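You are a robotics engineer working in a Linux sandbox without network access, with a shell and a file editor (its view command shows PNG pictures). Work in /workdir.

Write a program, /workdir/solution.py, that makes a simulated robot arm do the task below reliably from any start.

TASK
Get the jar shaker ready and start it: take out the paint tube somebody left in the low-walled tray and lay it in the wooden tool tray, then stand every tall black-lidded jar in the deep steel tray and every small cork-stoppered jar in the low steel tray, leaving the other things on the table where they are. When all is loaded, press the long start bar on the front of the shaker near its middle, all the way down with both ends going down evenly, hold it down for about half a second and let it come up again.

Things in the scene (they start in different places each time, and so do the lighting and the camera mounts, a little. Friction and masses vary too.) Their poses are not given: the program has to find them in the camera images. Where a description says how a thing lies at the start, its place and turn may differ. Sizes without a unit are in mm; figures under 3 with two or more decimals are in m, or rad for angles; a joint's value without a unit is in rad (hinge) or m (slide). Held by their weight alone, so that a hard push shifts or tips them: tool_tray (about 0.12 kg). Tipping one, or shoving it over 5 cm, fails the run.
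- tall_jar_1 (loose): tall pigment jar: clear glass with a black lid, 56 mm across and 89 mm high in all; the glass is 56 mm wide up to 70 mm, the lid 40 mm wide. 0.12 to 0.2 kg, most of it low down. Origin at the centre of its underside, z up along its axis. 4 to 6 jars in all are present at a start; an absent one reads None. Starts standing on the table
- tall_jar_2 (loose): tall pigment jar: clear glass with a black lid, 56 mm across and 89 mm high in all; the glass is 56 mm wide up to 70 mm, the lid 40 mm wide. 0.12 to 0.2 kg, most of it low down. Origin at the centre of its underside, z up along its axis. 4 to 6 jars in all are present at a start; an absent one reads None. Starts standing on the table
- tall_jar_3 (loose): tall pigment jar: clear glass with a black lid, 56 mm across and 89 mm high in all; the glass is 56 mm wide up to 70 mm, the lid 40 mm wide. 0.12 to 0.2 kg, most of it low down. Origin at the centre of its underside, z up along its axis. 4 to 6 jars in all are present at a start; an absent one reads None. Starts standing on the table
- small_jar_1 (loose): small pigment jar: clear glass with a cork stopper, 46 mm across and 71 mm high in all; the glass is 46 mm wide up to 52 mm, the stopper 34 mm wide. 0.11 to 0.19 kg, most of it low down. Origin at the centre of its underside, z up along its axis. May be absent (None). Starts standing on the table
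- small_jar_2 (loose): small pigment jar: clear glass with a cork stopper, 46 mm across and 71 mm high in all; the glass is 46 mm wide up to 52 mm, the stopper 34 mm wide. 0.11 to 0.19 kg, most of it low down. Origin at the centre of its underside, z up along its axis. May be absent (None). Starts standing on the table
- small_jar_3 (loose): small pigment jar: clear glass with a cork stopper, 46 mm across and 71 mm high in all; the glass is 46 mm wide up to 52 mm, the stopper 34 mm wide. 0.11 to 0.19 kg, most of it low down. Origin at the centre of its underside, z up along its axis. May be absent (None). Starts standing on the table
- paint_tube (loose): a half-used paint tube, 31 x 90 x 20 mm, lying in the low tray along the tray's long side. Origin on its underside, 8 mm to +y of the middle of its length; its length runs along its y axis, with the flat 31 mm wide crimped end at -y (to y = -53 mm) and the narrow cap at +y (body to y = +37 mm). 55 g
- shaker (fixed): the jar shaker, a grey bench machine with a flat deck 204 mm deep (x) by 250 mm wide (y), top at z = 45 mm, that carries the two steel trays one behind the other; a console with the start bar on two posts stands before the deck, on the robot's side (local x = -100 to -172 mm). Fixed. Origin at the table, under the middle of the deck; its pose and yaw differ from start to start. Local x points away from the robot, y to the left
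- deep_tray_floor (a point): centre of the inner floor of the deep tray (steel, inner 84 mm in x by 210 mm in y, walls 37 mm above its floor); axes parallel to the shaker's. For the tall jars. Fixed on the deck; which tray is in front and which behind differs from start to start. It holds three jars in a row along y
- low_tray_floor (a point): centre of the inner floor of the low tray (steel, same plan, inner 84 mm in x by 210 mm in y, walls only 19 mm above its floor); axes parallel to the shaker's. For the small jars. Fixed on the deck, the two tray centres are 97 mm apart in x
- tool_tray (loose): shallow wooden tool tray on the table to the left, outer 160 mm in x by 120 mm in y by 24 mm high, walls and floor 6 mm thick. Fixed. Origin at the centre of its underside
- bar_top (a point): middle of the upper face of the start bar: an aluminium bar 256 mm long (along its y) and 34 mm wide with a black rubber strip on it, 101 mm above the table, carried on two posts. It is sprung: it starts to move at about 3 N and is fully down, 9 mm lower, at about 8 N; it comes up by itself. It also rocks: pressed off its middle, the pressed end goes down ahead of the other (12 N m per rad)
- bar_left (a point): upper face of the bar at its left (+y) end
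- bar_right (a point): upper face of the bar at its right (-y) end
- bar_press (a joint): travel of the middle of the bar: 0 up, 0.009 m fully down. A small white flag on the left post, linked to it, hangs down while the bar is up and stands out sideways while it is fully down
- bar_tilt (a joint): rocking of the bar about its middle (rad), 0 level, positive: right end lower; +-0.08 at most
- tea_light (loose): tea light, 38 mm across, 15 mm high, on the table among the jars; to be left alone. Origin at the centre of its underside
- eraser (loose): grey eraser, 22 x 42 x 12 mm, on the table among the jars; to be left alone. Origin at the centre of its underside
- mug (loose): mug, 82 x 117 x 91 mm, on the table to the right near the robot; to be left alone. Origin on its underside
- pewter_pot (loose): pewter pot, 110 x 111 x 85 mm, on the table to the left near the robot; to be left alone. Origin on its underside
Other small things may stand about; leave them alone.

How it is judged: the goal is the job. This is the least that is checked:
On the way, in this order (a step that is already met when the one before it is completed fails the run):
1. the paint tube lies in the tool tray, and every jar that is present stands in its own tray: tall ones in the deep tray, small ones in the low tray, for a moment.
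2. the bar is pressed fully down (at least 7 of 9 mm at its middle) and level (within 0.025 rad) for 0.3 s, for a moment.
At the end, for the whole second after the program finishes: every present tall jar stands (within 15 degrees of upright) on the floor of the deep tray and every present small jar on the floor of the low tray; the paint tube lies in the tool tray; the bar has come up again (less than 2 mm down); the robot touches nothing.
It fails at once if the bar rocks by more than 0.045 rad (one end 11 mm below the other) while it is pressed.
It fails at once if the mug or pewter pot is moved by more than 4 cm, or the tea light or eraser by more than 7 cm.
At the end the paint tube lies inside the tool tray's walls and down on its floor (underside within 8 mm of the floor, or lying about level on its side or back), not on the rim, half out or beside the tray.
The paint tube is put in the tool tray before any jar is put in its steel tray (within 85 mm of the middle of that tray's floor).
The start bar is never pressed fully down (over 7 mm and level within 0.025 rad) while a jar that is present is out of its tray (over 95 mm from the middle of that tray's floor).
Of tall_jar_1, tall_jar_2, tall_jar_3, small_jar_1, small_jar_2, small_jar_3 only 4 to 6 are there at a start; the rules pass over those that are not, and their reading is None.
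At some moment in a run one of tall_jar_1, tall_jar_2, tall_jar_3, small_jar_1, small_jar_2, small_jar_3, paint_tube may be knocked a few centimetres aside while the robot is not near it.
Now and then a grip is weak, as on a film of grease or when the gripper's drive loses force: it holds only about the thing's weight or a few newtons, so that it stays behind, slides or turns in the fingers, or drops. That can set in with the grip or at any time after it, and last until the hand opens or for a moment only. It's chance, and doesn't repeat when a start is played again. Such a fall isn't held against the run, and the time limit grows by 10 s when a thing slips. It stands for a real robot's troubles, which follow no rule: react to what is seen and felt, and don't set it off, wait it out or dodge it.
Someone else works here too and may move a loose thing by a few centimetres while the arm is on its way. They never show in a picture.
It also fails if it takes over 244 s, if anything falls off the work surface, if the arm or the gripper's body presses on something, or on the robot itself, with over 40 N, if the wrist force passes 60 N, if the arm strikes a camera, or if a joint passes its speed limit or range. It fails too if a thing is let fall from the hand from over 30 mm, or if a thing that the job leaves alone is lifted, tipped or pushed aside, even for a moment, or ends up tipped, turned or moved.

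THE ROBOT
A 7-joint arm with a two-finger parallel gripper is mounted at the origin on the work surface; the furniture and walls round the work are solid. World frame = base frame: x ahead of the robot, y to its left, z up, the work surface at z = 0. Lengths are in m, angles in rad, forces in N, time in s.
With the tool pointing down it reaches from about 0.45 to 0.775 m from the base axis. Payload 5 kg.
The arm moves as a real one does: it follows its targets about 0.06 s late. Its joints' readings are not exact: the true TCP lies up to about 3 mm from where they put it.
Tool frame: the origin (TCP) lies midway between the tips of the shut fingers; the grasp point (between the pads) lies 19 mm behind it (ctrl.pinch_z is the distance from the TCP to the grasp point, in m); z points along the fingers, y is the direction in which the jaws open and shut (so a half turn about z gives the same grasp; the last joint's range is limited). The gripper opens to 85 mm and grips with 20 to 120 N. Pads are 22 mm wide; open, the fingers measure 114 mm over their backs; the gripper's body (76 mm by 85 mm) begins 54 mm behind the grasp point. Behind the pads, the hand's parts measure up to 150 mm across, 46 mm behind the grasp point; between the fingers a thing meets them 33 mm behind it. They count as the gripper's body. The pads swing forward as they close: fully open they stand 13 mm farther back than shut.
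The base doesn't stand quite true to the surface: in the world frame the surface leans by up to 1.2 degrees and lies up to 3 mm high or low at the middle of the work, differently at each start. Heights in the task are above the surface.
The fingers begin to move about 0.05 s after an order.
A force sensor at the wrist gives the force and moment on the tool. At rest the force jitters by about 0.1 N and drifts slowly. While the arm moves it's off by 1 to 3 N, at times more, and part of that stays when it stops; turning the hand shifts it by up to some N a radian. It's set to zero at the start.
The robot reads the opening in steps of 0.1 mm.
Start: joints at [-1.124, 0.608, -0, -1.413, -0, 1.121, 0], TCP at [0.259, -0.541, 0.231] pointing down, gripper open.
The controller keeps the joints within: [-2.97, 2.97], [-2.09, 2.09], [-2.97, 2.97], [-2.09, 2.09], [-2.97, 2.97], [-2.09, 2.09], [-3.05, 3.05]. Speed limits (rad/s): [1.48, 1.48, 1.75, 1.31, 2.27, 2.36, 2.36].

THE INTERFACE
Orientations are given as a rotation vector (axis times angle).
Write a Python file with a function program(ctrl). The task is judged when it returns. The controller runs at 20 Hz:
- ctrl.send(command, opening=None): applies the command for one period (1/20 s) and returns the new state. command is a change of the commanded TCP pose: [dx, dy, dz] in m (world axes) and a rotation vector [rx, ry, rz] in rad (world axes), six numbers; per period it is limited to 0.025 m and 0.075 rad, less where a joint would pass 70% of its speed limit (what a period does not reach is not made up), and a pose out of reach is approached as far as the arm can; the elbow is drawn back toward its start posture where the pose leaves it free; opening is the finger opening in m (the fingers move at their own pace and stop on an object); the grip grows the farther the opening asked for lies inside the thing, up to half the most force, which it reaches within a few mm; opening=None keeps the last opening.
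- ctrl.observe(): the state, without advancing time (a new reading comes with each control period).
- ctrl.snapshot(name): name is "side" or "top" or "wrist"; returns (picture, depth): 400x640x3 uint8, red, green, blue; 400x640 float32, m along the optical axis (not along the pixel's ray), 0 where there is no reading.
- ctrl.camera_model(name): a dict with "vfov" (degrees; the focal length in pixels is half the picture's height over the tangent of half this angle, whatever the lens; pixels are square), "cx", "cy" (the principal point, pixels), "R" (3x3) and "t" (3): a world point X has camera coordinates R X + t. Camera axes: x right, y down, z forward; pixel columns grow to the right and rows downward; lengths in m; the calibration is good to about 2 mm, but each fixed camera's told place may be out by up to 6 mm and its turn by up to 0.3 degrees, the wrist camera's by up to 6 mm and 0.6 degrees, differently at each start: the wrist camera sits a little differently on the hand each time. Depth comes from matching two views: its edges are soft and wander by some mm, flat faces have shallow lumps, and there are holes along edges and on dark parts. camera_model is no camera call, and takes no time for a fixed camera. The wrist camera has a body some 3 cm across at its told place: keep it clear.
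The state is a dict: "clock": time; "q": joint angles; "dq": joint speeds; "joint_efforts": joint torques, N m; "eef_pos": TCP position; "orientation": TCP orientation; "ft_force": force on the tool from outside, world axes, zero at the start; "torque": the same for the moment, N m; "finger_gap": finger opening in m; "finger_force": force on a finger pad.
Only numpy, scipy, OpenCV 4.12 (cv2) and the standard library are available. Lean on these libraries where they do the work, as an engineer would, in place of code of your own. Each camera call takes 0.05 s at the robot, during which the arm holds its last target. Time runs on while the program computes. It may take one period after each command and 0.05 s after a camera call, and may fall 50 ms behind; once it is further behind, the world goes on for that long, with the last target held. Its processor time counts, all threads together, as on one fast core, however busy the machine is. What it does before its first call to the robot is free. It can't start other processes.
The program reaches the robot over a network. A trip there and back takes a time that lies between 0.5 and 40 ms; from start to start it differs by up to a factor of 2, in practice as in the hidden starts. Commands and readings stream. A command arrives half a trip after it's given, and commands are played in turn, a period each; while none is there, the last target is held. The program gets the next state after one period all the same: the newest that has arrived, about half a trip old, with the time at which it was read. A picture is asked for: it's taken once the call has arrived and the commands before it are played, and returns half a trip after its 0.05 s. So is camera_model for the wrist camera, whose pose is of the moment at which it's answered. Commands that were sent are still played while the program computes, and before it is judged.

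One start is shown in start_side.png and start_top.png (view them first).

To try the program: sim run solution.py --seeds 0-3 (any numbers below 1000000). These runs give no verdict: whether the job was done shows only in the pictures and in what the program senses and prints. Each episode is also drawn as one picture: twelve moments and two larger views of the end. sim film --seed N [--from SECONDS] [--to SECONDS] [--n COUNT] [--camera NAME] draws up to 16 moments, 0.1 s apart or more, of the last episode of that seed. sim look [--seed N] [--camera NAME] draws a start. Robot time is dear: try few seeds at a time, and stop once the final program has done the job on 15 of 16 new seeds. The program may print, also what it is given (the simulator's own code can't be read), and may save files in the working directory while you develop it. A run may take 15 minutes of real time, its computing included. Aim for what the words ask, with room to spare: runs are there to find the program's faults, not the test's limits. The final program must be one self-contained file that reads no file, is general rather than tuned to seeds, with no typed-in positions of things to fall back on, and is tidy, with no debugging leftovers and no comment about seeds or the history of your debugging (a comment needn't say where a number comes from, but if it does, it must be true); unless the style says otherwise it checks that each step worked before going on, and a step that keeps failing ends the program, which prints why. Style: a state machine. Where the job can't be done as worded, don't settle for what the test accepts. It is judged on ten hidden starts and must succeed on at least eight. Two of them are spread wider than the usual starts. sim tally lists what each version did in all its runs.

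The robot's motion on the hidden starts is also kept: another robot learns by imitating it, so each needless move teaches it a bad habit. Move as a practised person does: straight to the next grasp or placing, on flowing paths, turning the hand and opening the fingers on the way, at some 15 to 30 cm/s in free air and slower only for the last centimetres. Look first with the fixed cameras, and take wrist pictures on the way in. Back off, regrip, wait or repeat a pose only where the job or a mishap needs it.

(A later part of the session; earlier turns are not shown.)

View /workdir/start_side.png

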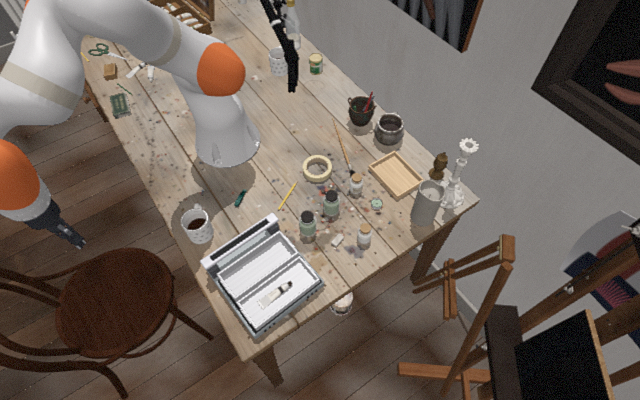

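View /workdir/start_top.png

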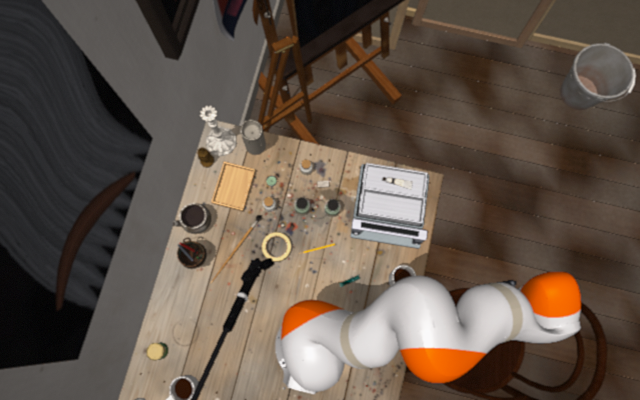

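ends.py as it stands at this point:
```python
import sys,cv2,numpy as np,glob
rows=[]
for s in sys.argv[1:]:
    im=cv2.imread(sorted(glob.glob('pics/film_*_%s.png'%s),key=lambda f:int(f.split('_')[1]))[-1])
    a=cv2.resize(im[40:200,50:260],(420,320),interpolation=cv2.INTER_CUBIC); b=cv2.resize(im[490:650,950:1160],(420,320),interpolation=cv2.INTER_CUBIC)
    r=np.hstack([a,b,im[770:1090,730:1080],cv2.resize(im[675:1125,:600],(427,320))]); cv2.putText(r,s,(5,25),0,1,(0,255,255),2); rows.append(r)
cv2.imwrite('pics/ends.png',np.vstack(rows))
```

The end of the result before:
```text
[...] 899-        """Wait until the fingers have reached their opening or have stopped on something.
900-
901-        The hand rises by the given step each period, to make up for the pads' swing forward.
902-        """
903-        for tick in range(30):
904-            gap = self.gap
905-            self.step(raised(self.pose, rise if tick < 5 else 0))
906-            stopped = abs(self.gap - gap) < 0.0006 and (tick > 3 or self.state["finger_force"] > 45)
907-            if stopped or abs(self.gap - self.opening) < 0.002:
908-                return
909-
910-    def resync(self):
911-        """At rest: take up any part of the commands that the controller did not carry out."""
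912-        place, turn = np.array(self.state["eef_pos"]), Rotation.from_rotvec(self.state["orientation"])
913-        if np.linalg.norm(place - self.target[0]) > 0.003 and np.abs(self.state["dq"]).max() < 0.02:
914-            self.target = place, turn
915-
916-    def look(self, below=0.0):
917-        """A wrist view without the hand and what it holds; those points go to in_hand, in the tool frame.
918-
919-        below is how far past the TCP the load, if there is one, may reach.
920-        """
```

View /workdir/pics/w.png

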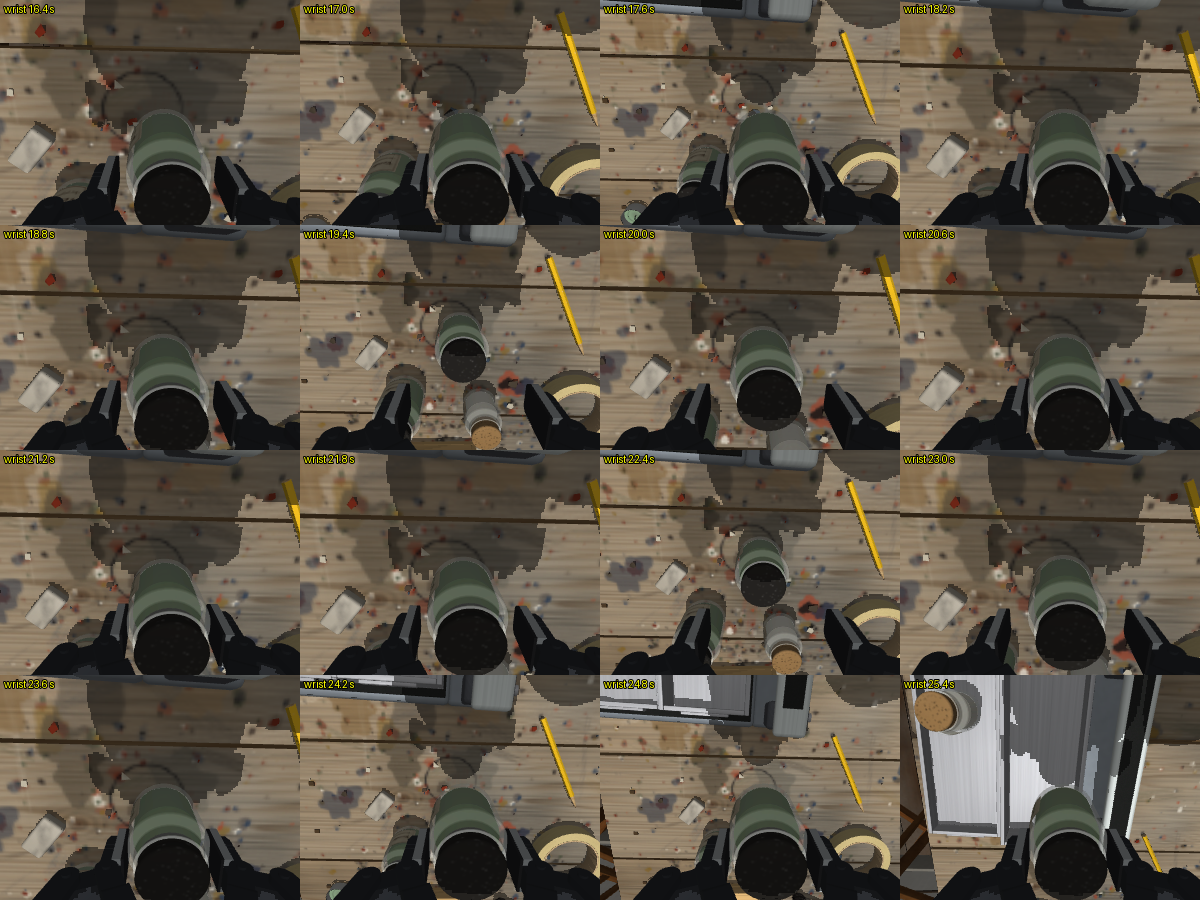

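```bash
cd /workdir; grep -n "ATTEMPTS =" solution.py; sim run dev.py --seeds 108; cat > t14.py <<'E'
import pickle,glob,numpy as np
for f in sorted(glob.glob('data/r_*'))[4:]:
    L,S,E,M=pickle.load(open(f,'rb'))
    for i in range(1,len(L)):
        if L[i][0]=='check_load' and L[i-1][0]!='check_load':
            w=L[i-10:i+14]
            print(f[5:],L[i-1][0],round(L[i][3]['clock'],1),'F',[round(x[3]['finger_force']) for x in w],'gap',[round(x[3]['finger_gap']*1e3,1) for x in w[::5]])
E
python3 t14.py
```

```text
957:    ATTEMPTS = 6
seed 108: ran (37.68 s, 0.39 s of it while the program computed)
  peaks (forces smoothed over 0.04 s; joint_speed as a share of its limit): {'wrist_N': 21.64, 'joint_speed': 0.54}; upsets: ['tall_jar_1 was moved 27 mm at 5.0 s']
  printed:
    found 2 tall and 2 small jars
    29.2 s: the grip gave way
    done: the bar went down 9.9 mm, rocked 0.001 rad and came up again
    data/r_22727394.pkl survey@0.0 choose@0.6 reach_tube@0.6 grasp_tube@3.0 carry_tube@4.1 lay_tube@6.5 choose@7.7 reach_jar@7.7 grasp_jar@9.8 carry_jar@10.8 stand_jar@12.6 choose@13.6 reach_jar@13.6 grasp_jar@15.6 carry_jar@16.6 stand_jar@18.6 choose@19.7 reach_jar@19.7 grasp_jar@21.8 carry_jar@22.8 stand_jar@24.5 choose@25.9 reach_jar@25.9 grasp_jar@27.8 carry_jar@28.9 check_load@29.2 carry_jar@29.3 stand_jar@31.2 choose@32.4 reach_bar@32.4 press_bar@34.0
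    end: [('t', 0, -42), ('t', 0, 44), ('s', 1, -42), ('s', 1, 41)]
seed 108 drawn, picture: /workdir/pics/film_53_108.png
1 run
r_22539448.pkl carry_jar 26.6 F [61, 61, 25, 14, 3, 61, 61, 61, 61, 61, 61, 61, 61, 61, 61, 61, 61, 61, 61, 61, 61, 61, 61, 34] gap [43.4, 40.3, 40.3, 40.3, 40.3]
r_22557732.pkl carry_jar 49.6 F [61, 61, 61, 61, 61, 61, 16, 43, 64, 64, 64, 64, 64, 64, 64, 64, 64, 64, 64, 64, 64, 64, 64, 64] gap [43.3, 43.3, 43.1, 43.1, 43.1]
r_22565528.pkl carry_tube 5.3 F [59, 59, 59, 59, 59, 59, 0, 0, 0, 0, 0, 0, 0, 0, 0, 0, 0, 0, 0, 0, 0, 0, 0, 0] gap [21.8, 21.8, 24.2, 3.6, 40.8]
r_22565528.pkl carry_jar 21.2 F [63, 63, 63, 63, 63, 63, 0, 0, 0, 0, 0, 0, 0, 0, 0, 0, 0, 0, 0, 0, 0, 0, 0, 0] gap [51.8, 51.8, 54.2, 17.1, 10.9]
r_22590863.pkl carry_tube 4.5 F [59, 59, 59, 59, 59, 59, 0, 0, 0, 0, 0, 0, 0, 0, 0, 0, 0, 0, 0, 0, 0, 0, 0, 0] gap [21.7, 21.7, 24.1, 3.6, 40.8]
r_22590863.pkl carry_jar 16.3 F [63, 63, 63, 63, 63, 63, 0, 0, 0, 1, 0, 0, 60, 58, 58, 58, 58, 58, 58, 58, 58, 58, 58, 58] gap [52.9, 52.9, 55.3, 41.4, 41.4]
r_22590863.pkl carry_jar 29.4 F [62, 62, 62, 62, 62, 62, 0, 0, 0, 0, 0, 0, 0, 0, 0, 0, 0, 0, 0, 0, 0, 0, 0, 0] gap [42.2, 42.2, 44.6, 7.4, 18.3]
r_22592220.pkl carry_tube 4.7 F [59, 59, 59, 59, 59, 59, 0, 0, 0, 0, 0, 0, 0, 0, 0, 0, 0, 0, 0, 0, 0, 0, 0, 0] gap [21.8, 21.8, 24.2, 3.6, 40.8]
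r_22592220.pkl carry_jar 21.5 F [63, 63, 63, 63, 63, 63, 0, 0, 0, 0, 0, 0, 0, 0, 0, 0, 0, 0, 0, 0, 0, 0, 0, 0] gap [52.8, 52.8, 55.2, 18.0, 3.5]
r_22592220.pkl carry_jar 32.8 F [61, 61, 61, 61, 61, 61, 0, 0, 0, 0, 0, 35, 58, 58, 58, 57, 57, 57, 57, 57, 58, 58, 58, 58] gap [43.4, 43.4, 45.9, 37.6, 37.6]
r_22604618.pkl carry_tube 4.7 F [59, 59, 59, 59, 59, 59, 0, 0, 0, 0, 0, 0, 0, 0, 0, 0, 0, 0, 0, 0, 0, 0, 0, 0] gap [21.8, 21.8, 24.2, 3.6, 40.8]
r_22604618.pkl carry_jar 16.5 F [63, 63, 63, 63, 63, 63, 0, 0, 0, 0, 0, 0, 60, 58, 58, 58, 58, 58, 58, 58, 58, 58, 58, 58] gap [52.9, 52.9, 55.3, 41.3, 41.3]
r_22604618.pkl carry_jar 28.4 F [62, 62, 62, 62, 62, 62, 23, 9, 66, 66, 66, 66, 66, 66, 66, 66, 66, 66, 66, 66, 66, 66, 66, 66] gap [42.2, 42.2, 41.7, 41.7, 41.7]
r_22604618.pkl carry_jar 29.6 F [66, 66, 66, 66, 66, 66, 0, 0, 0, 0, 0, 0, 0, 0, 0, 0, 0, 0, 0, 0, 0, 0, 0, 0] gap [41.7, 41.7, 44.2, 6.9, 18.3]
r_22608710.pkl carry_tube 4.8 F [59, 59, 59, 59, 59, 59, 0, 0, 0, 0, 0, 0, 0, 0, 0, 0, 0, 0, 0, 0, 0, 0, 0, 0] gap [21.8, 21.8, 24.2, 3.6, 40.8]
r_22608710.pkl carry_jar 17.1 F [63, 63, 63, 63, 63, 63, 0, 0, 0, 0, 0, 0, 0, 0, 0, 0, 0, 0, 0, 0, 0, 0, 0, 0] gap [52.8, 52.8, 55.2, 18.0, 3.5]
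r_22608710.pkl carry_jar 27.1 F [61, 61, 61, 61, 61, 32, 26, 25, 25, 25, 25, 25, 25, 25, 25, 25, 25, 25, 25, 25, 25, 25, 25, 25] gap [43.4, 44.3, 44.5, 44.5, 44.5]
r_22608710.pkl carry_jar 28.4 F [25, 25, 25, 25, 25, 25, 0, 0, 0, 0, 0, 0, 0, 0, 0, 0, 0, 0, 0, 0, 0, 0, 0, 0] gap [44.5, 44.5, 46.9, 9.7, 10.9]
r_22624442.pkl carry_jar 12.8 F [63, 63, 63, 63, 63, 63, 0, 0, 0, 0, 0, 0, 0, 0, 0, 0, 0, 0, 0, 0, 0, 0, 0, 0] gap [52.8, 52.8, 55.2, 18.0, 3.5]
r_22634929.pkl carry_jar 12.5 F [61, 61, 61, 61, 61, 61, 0, 0, 0, 0, 0, 0, 0, 0, 0, 0, 0, 0, 0, 0, 0, 0, 0, 0] gap [43.1, 43.1, 45.5, 8.2, 18.3]
r_22636729.pkl carry_jar 11.6 F [61, 61, 61, 61, 61, 59, 24, 17, 65, 65, 64, 65, 65, 65, 65, 65, 65, 65, 0, 0, 0, 0, 0, 0] gap [43.1, 43.1, 42.8, 42.8, 48.9]
r_22636729.pkl carry_jar 12.3 F [65, 65, 65, 65, 65, 65, 0, 0, 0, 0, 0, 0, 0, 0, 0, 0, 0, 0, 0, 0, 0, 0, 0, 0] gap [42.8, 42.8, 45.3, 8.0, 18.3]
r_22636729.pkl carry_jar 16.1 F [0, 63, 63, 63, 63, 63, 27, 21, 21, 21, 21, 20, 17, 7, 0, 14, 19, 20, 20, 20, 21, 24, 0, 0] gap [58.1, 52.6, 54.1, 44.5, 43.3]
r_22727394.pkl carry_jar 29.2 F [0, 0, 61, 61, 61, 59, 63, 25, 17, 67, 66, 66, 66, 66, 66, 66, 66, 66, 66, 66, 66, 66, 66, 66] gap [54.9, 42.2, 41.6, 41.6, 41.6]
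```

```bash
cd /workdir; sim run solution.py --seeds 112-115 | grep -v drawn; python3 ends.py 112 113 114 115
```

View /workdir/pics/ends.png

```text
seed 112: ran (46.24 s, 0.34 s of it while the program computed)
  peaks (forces smoothed over 0.04 s; joint_speed as a share of its limit): {'wrist_N': 22.73, 'joint_speed': 0.54}
  printed:
    found 2 tall and 3 small jars
    22.9 s: the grip gave way
    done: the bar went down 9.4 mm, rocked -0.001 rad and came up again
seed 113: ran (40.61 s, 0.32 s of it while the program computed)
  peaks (forces smoothed over 0.04 s; joint_speed as a share of its limit): {'wrist_N': 23.82, 'joint_speed': 0.56}
  printed:
    found 2 tall and 2 small jars
    done: the bar went down 9.6 mm, rocked -0.000 rad and came up again
seed 114: ran (37.7 s, 0.33 s of it while the program computed)
  peaks (forces smoothed over 0.04 s; joint_speed as a share of its limit): {'wrist_N': 20.0, 'joint_speed': 0.5}; upsets: ['tall_jar_2 knocked at 9.7 s']
  printed:
    found 3 tall and 1 small jars
    done: the bar went down 9.4 mm, rocked 0.000 rad and came up again
seed 115: ran (49.85 s, 0.33 s of it while the program computed)
  peaks (forces smoothed over 0.04 s; joint_speed as a share of its limit): {'wrist_N': 19.69, 'joint_speed': 0.51}; upsets: ['tall_jar_1 knocked at 29.6 s']
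  printed:
    found 3 tall and 2 small jars
    33.4 s: a jar in a tray stands in the way of the next
    done: the bar went down 9.5 mm, rocked -0.002 rad and came up again
4 run
```

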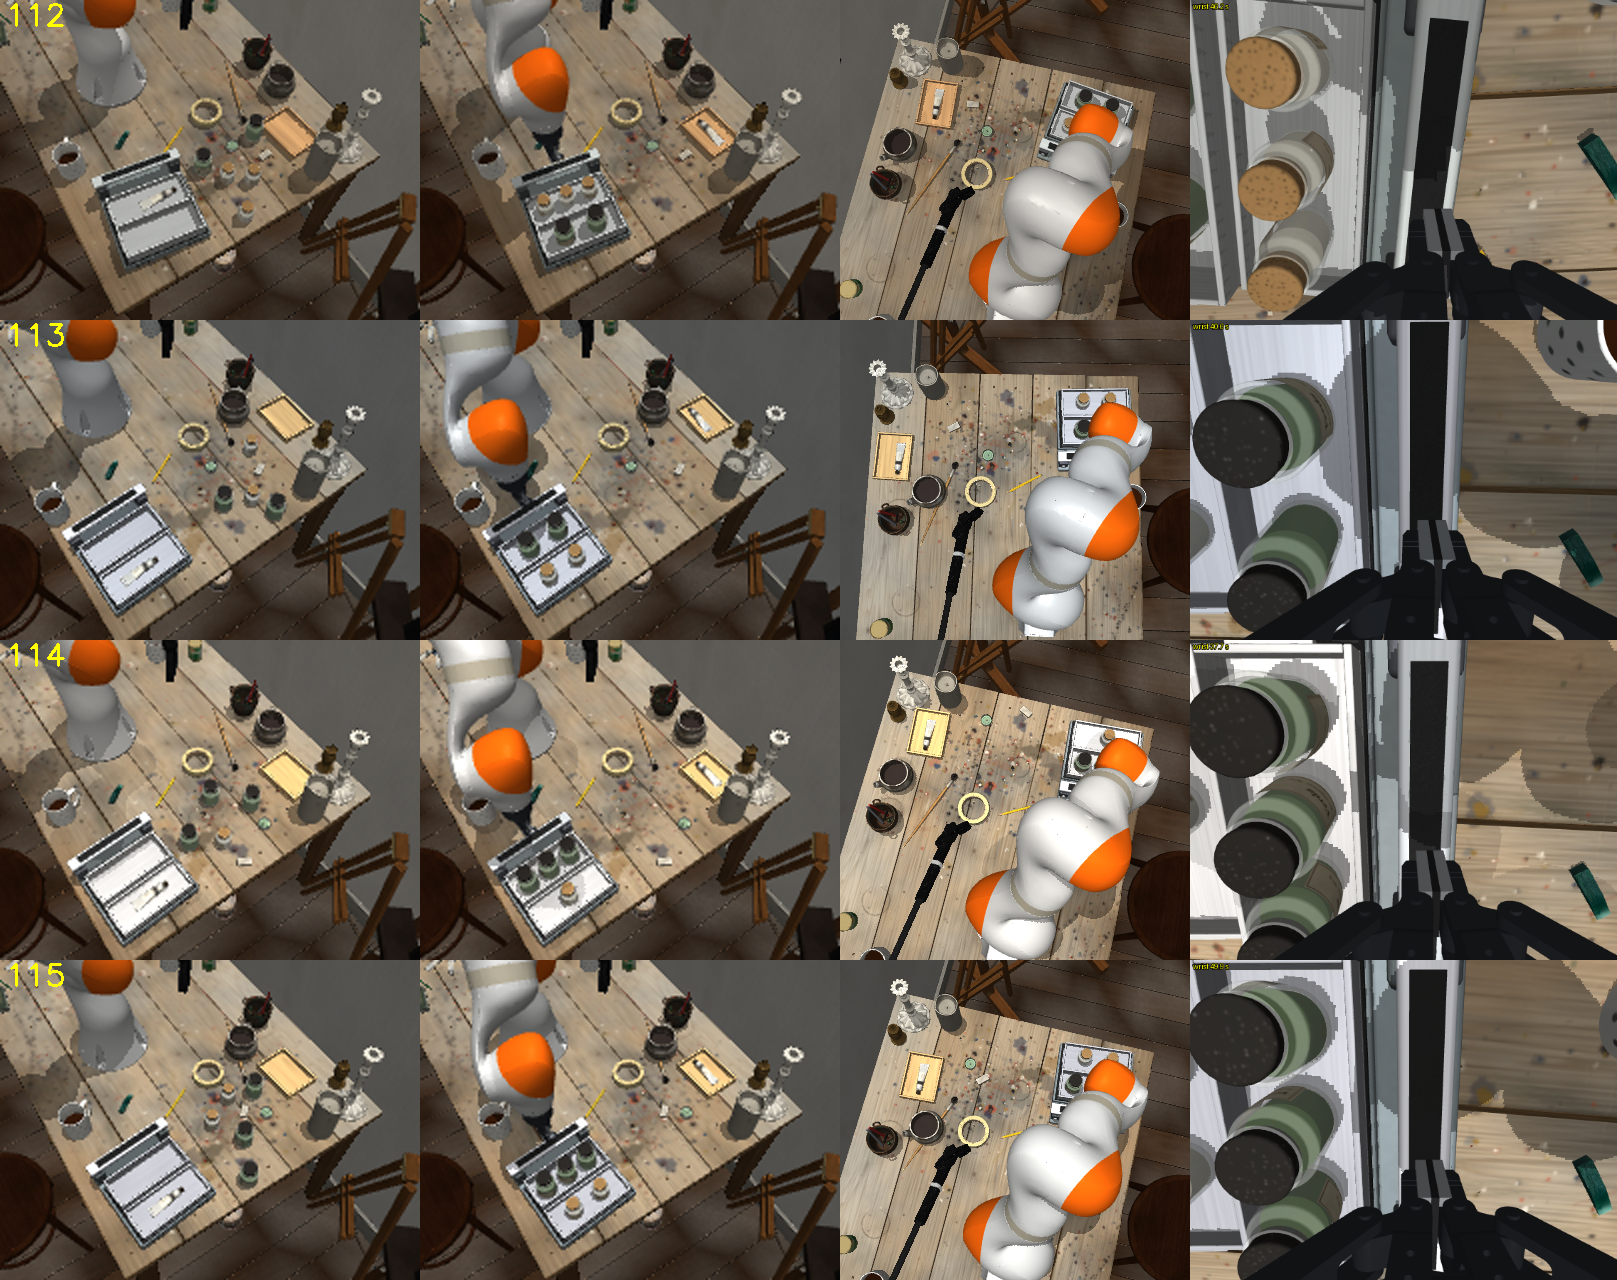

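```bash
cd /workdir; sim run solution.py --seeds 116-119 | grep -v drawn; python3 ends.py 116 117 118 119
```

View /workdir/pics/ends.png

```text
seed 116: ran (38.41 s, 0.34 s of it while the program computed)
  peaks (forces smoothed over 0.04 s; joint_speed as a share of its limit): {'wrist_N': 24.25, 'joint_speed': 0.45}
  printed:
    found 2 tall and 2 small jars
    done: the bar went down 9.6 mm, rocked -0.004 rad and came up again
seed 117: ran (45.4 s, 0.32 s of it while the program computed)
  peaks (forces smoothed over 0.04 s; joint_speed as a share of its limit): {'wrist_N': 20.16, 'joint_speed': 0.56}; upsets: ['tall_jar_2 was moved 29 mm at 4.8 s', 'tall_jar_2 knocked at 43.2 s']
  printed:
    found 2 tall and 3 small jars
    12.6 s: the grip gave way
    done: the bar went down 9.4 mm, rocked -0.003 rad and came up again
seed 118: ran (48.7 s, 0.33 s of it while the program computed)
  peaks (forces smoothed over 0.04 s; joint_speed as a share of its limit): {'wrist_N': 24.06, 'joint_speed': 0.56}; upsets: ['tall_jar_1 was moved 15 mm at 5.0 s', 'small_jar_1 knocked at 20.4 s']
  printed:
    found 2 tall and 3 small jars
    17.9 s: the grip gave way
    done: the bar went down 9.7 mm, rocked -0.003 rad and came up again
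seed 119: ran (43.49 s, 0.33 s of it while the program computed)
  peaks (forces smoothed over 0.04 s; joint_speed as a share of its limit): {'wrist_N': 22.11, 'joint_speed': 0.55}; upsets: ['tall_jar_1 was moved 27 mm at 5.3 s', 'small_jar_2 knocked at 33.8 s']
  printed:
    found 2 tall and 3 small jars
    done: the bar went down 9.4 mm, rocked -0.001 rad and came up again
4 run
```

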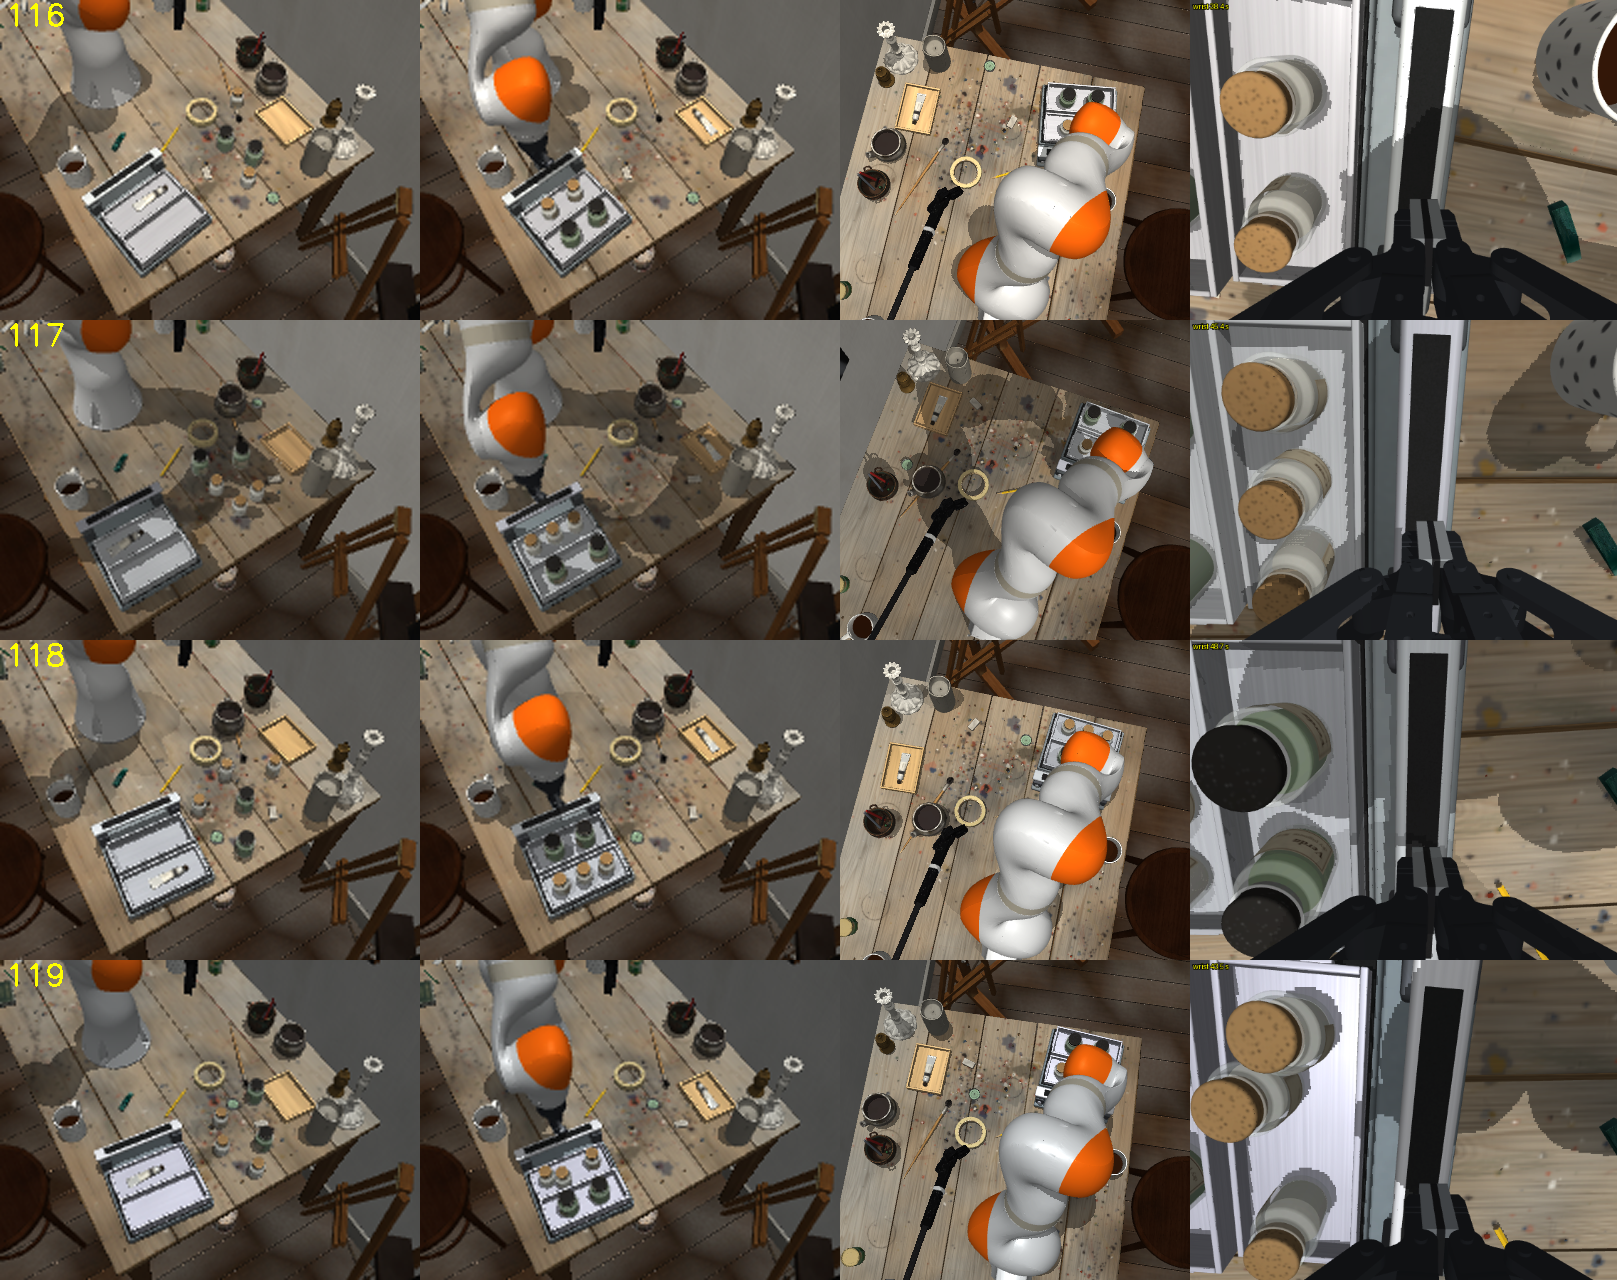

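```bash
cd /workdir; sim run solution.py --seeds 120-123 | grep -v drawn; python3 ends.py 120 121 122 123; sim tally | tail -6
```

View /workdir/pics/ends.png

```text
seed 120: ran (50.58 s, 0.34 s of it while the program computed)
  peaks (forces smoothed over 0.04 s; joint_speed as a share of its limit): {'wrist_N': 16.74, 'joint_speed': 0.56}
  printed:
    found 3 tall and 2 small jars
    12.2 s: the grip gave way
    27.7 s: the grip gave way
    done: the bar went down 9.5 mm, rocked -0.001 rad and came up again
seed 121: ran (41.11 s, 0.33 s of it while the program computed)
  peaks (forces smoothed over 0.04 s; joint_speed as a share of its limit): {'wrist_N': 22.19, 'joint_speed': 0.42}; upsets: ['tall_jar_1 was moved 15 mm at 5.7 s']
  printed:
    found 3 tall and 1 small jars
    done: the bar went down 9.1 mm, rocked -0.003 rad and came up again
seed 122: ran (45.13 s, 0.34 s of it while the program computed)
  peaks (forces smoothed over 0.04 s; joint_speed as a share of its limit): {'wrist_N': 21.47, 'joint_speed': 0.55}; upsets: ['tall_jar_1 was moved 25 mm at 5.6 s', 'paint_tube knocked at 32.7 s']
  printed:
    found 2 tall and 3 small jars
    done: the bar went down 9.0 mm, rocked -0.001 rad and came up again
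seed 123: ran (39.84 s, 0.33 s of it while the program computed)
  peaks (forces smoothed over 0.04 s; joint_speed as a share of its limit): {'wrist_N': 17.63, 'joint_speed': 0.51}; upsets: ['tall_jar_2 was moved 18 mm at 2.8 s']
  printed:
    found 2 tall and 2 small jars
    done: the bar went down 9.3 mm, rocked 0.002 rad and came up again
4 run
version 14, x.py: 2 runs, on seeds 4,10; peak wrist force 20 N, highest fall 659 mm, largest shift of a thing to be left alone 0 mm
version 15, solution.py: 4 runs, on seeds 100-103; peak wrist force 24 N, highest fall 0 mm, largest shift of a thing to be left alone 0 mm
version 16, solution.py: 4 runs, on seeds 104-107; peak wrist force 23 N, highest fall 0 mm, largest shift of a thing to be left alone 0 mm
version 17, x.py: 1 runs, on seeds 105; peak wrist force 0 N, highest fall 0 mm, largest shift of a thing to be left alone 0 mm
version 18, solution.py as it stands: 17 runs, on seeds 105,108-123; peak wrist force 24 N, highest fall 0 mm, largest shift of a thing to be left alone 0 mm
version 19, dev.py: 1 runs, on seeds 108; peak wrist force 22 N, highest fall 0 mm, largest shift of a thing to be left alone 0 mm
```

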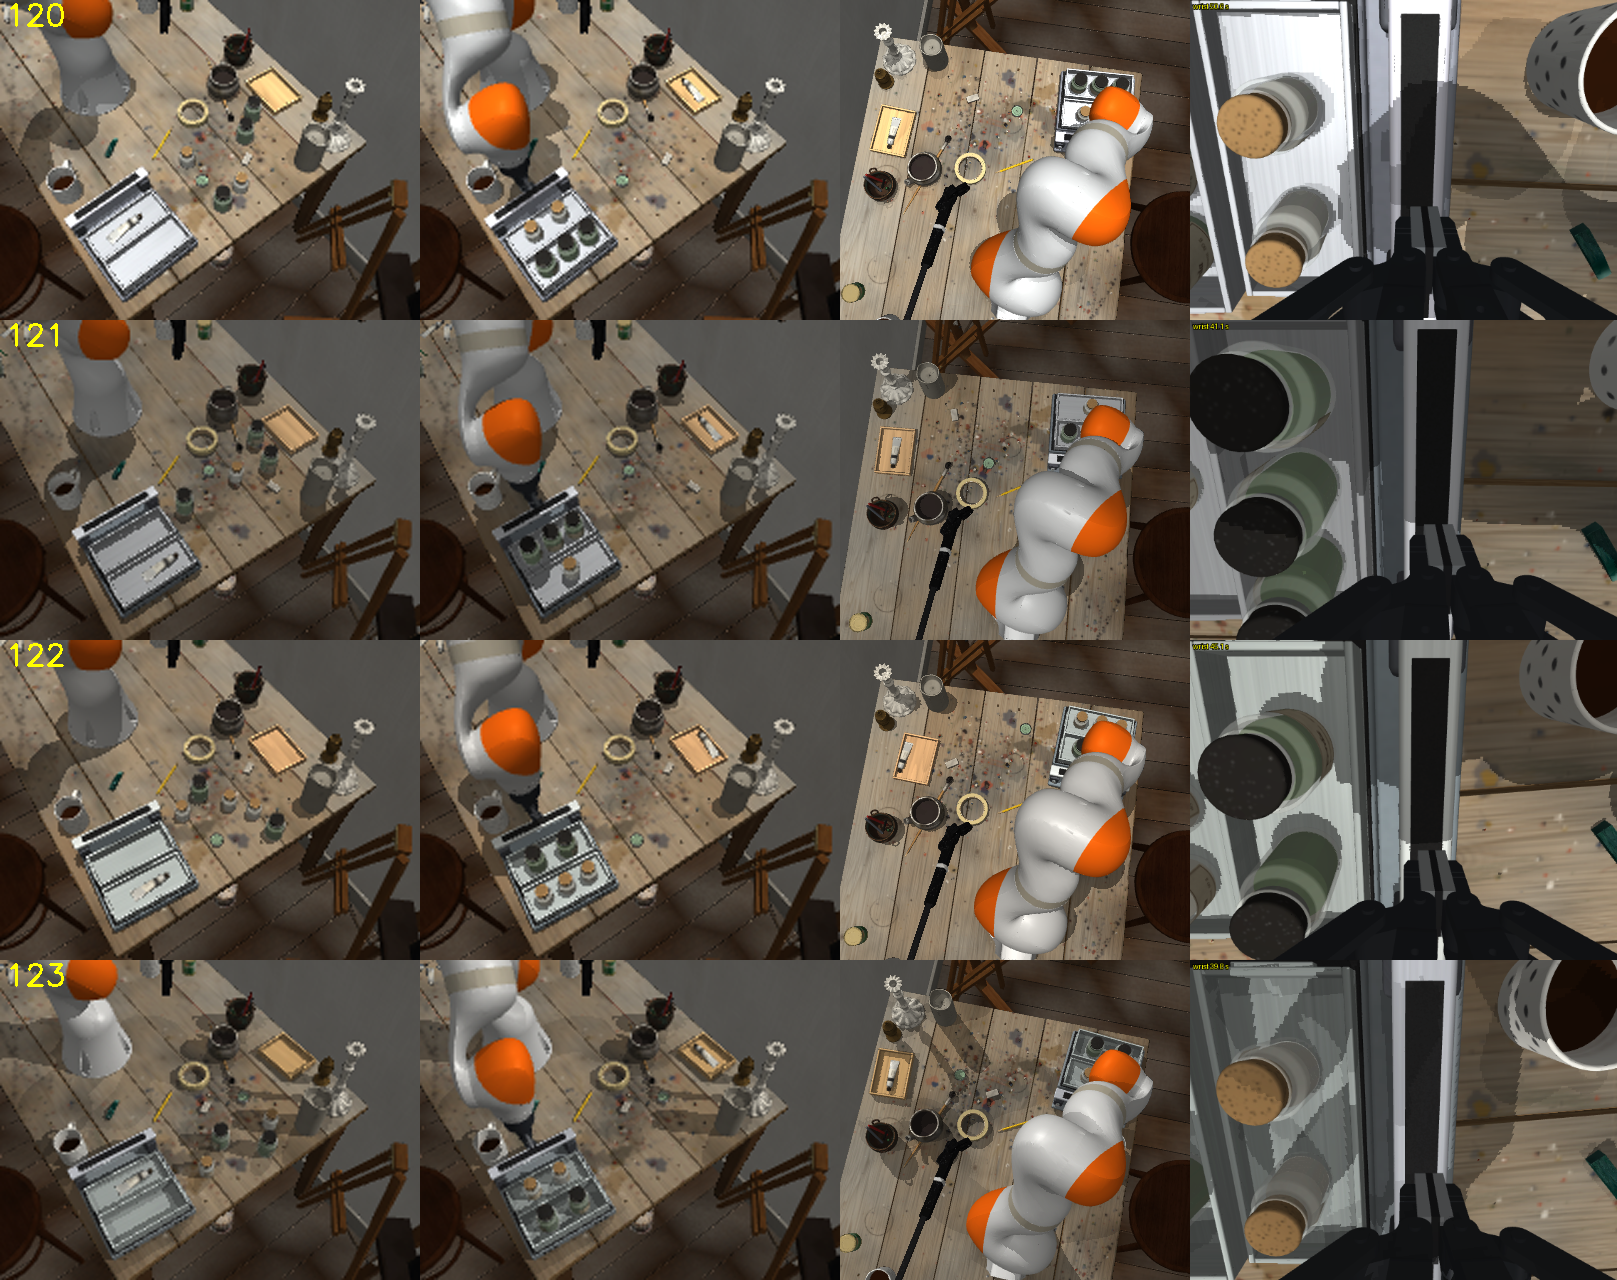

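```bash
cd /workdir; python3 -m py_compile solution.py && echo ok; grep -nE "^(import|from) " solution.py; grep -niE "seed|debug|todo|pickle|open\(" solution.py; awk 'length>120' solution.py | wc -l; grep -n "print(" solution.py; wc -l solution.py; python3 - <<'E'
import ast,re
s=open('solution.py').read();t=ast.parse(s)
names=[n.name for n in ast.walk(t) if isinstance(n,(ast.FunctionDef,ast.ClassDef))]+[x.id for n in t.body if isinstance(n,ast.Assign) for g in n.targets for x in ast.walk(g) if isinstance(x,ast.Name)]
print('unused',[n for n in names if len(re.findall(r'\b'+n+r'\b',s))<2])
E
sed -n 1,20p solution.py
```

```text
ok
8:from collections import namedtuple
9:from dataclasses import dataclass, replace
10:from itertools import product
12:import cv2
13:import numpy as np
14:from scipy.optimize import least_squares
15:from scipy.spatial.transform import Rotation
0
980:        print(f"{self.arm.state['clock']:.1f} s: {what}")
1141:        print(f"found {scene.count[TALL]} tall and {scene.count[SMALL]} small jars")
1646:        print(f"done: the bar went down {travel * 1000:.1f} mm, rocked {rock:.3f} rad and came up again")
1654:        print(f"stopped: {failure}")
1654 solution.py
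unused ['program']
"""Load the jar shaker and start it.

A state machine (class Job) on top of three layers: Camera turns a picture into
points, Scene keeps what is known about the table, Arm plays smooth paths.
All planning is done in the table frame: the base frame tilted and shifted so
that the work surface is z = 0. Lengths are in m, angles in rad, forces in N.
"""
from collections import namedtuple
from dataclasses import dataclass, replace
from itertools import product

import cv2
import numpy as np
from scipy.optimize import least_squares
from scipy.spatial.transform import Rotation

cv2.setNumThreads(1)

# ---------------------------------------------------------------- the things
```

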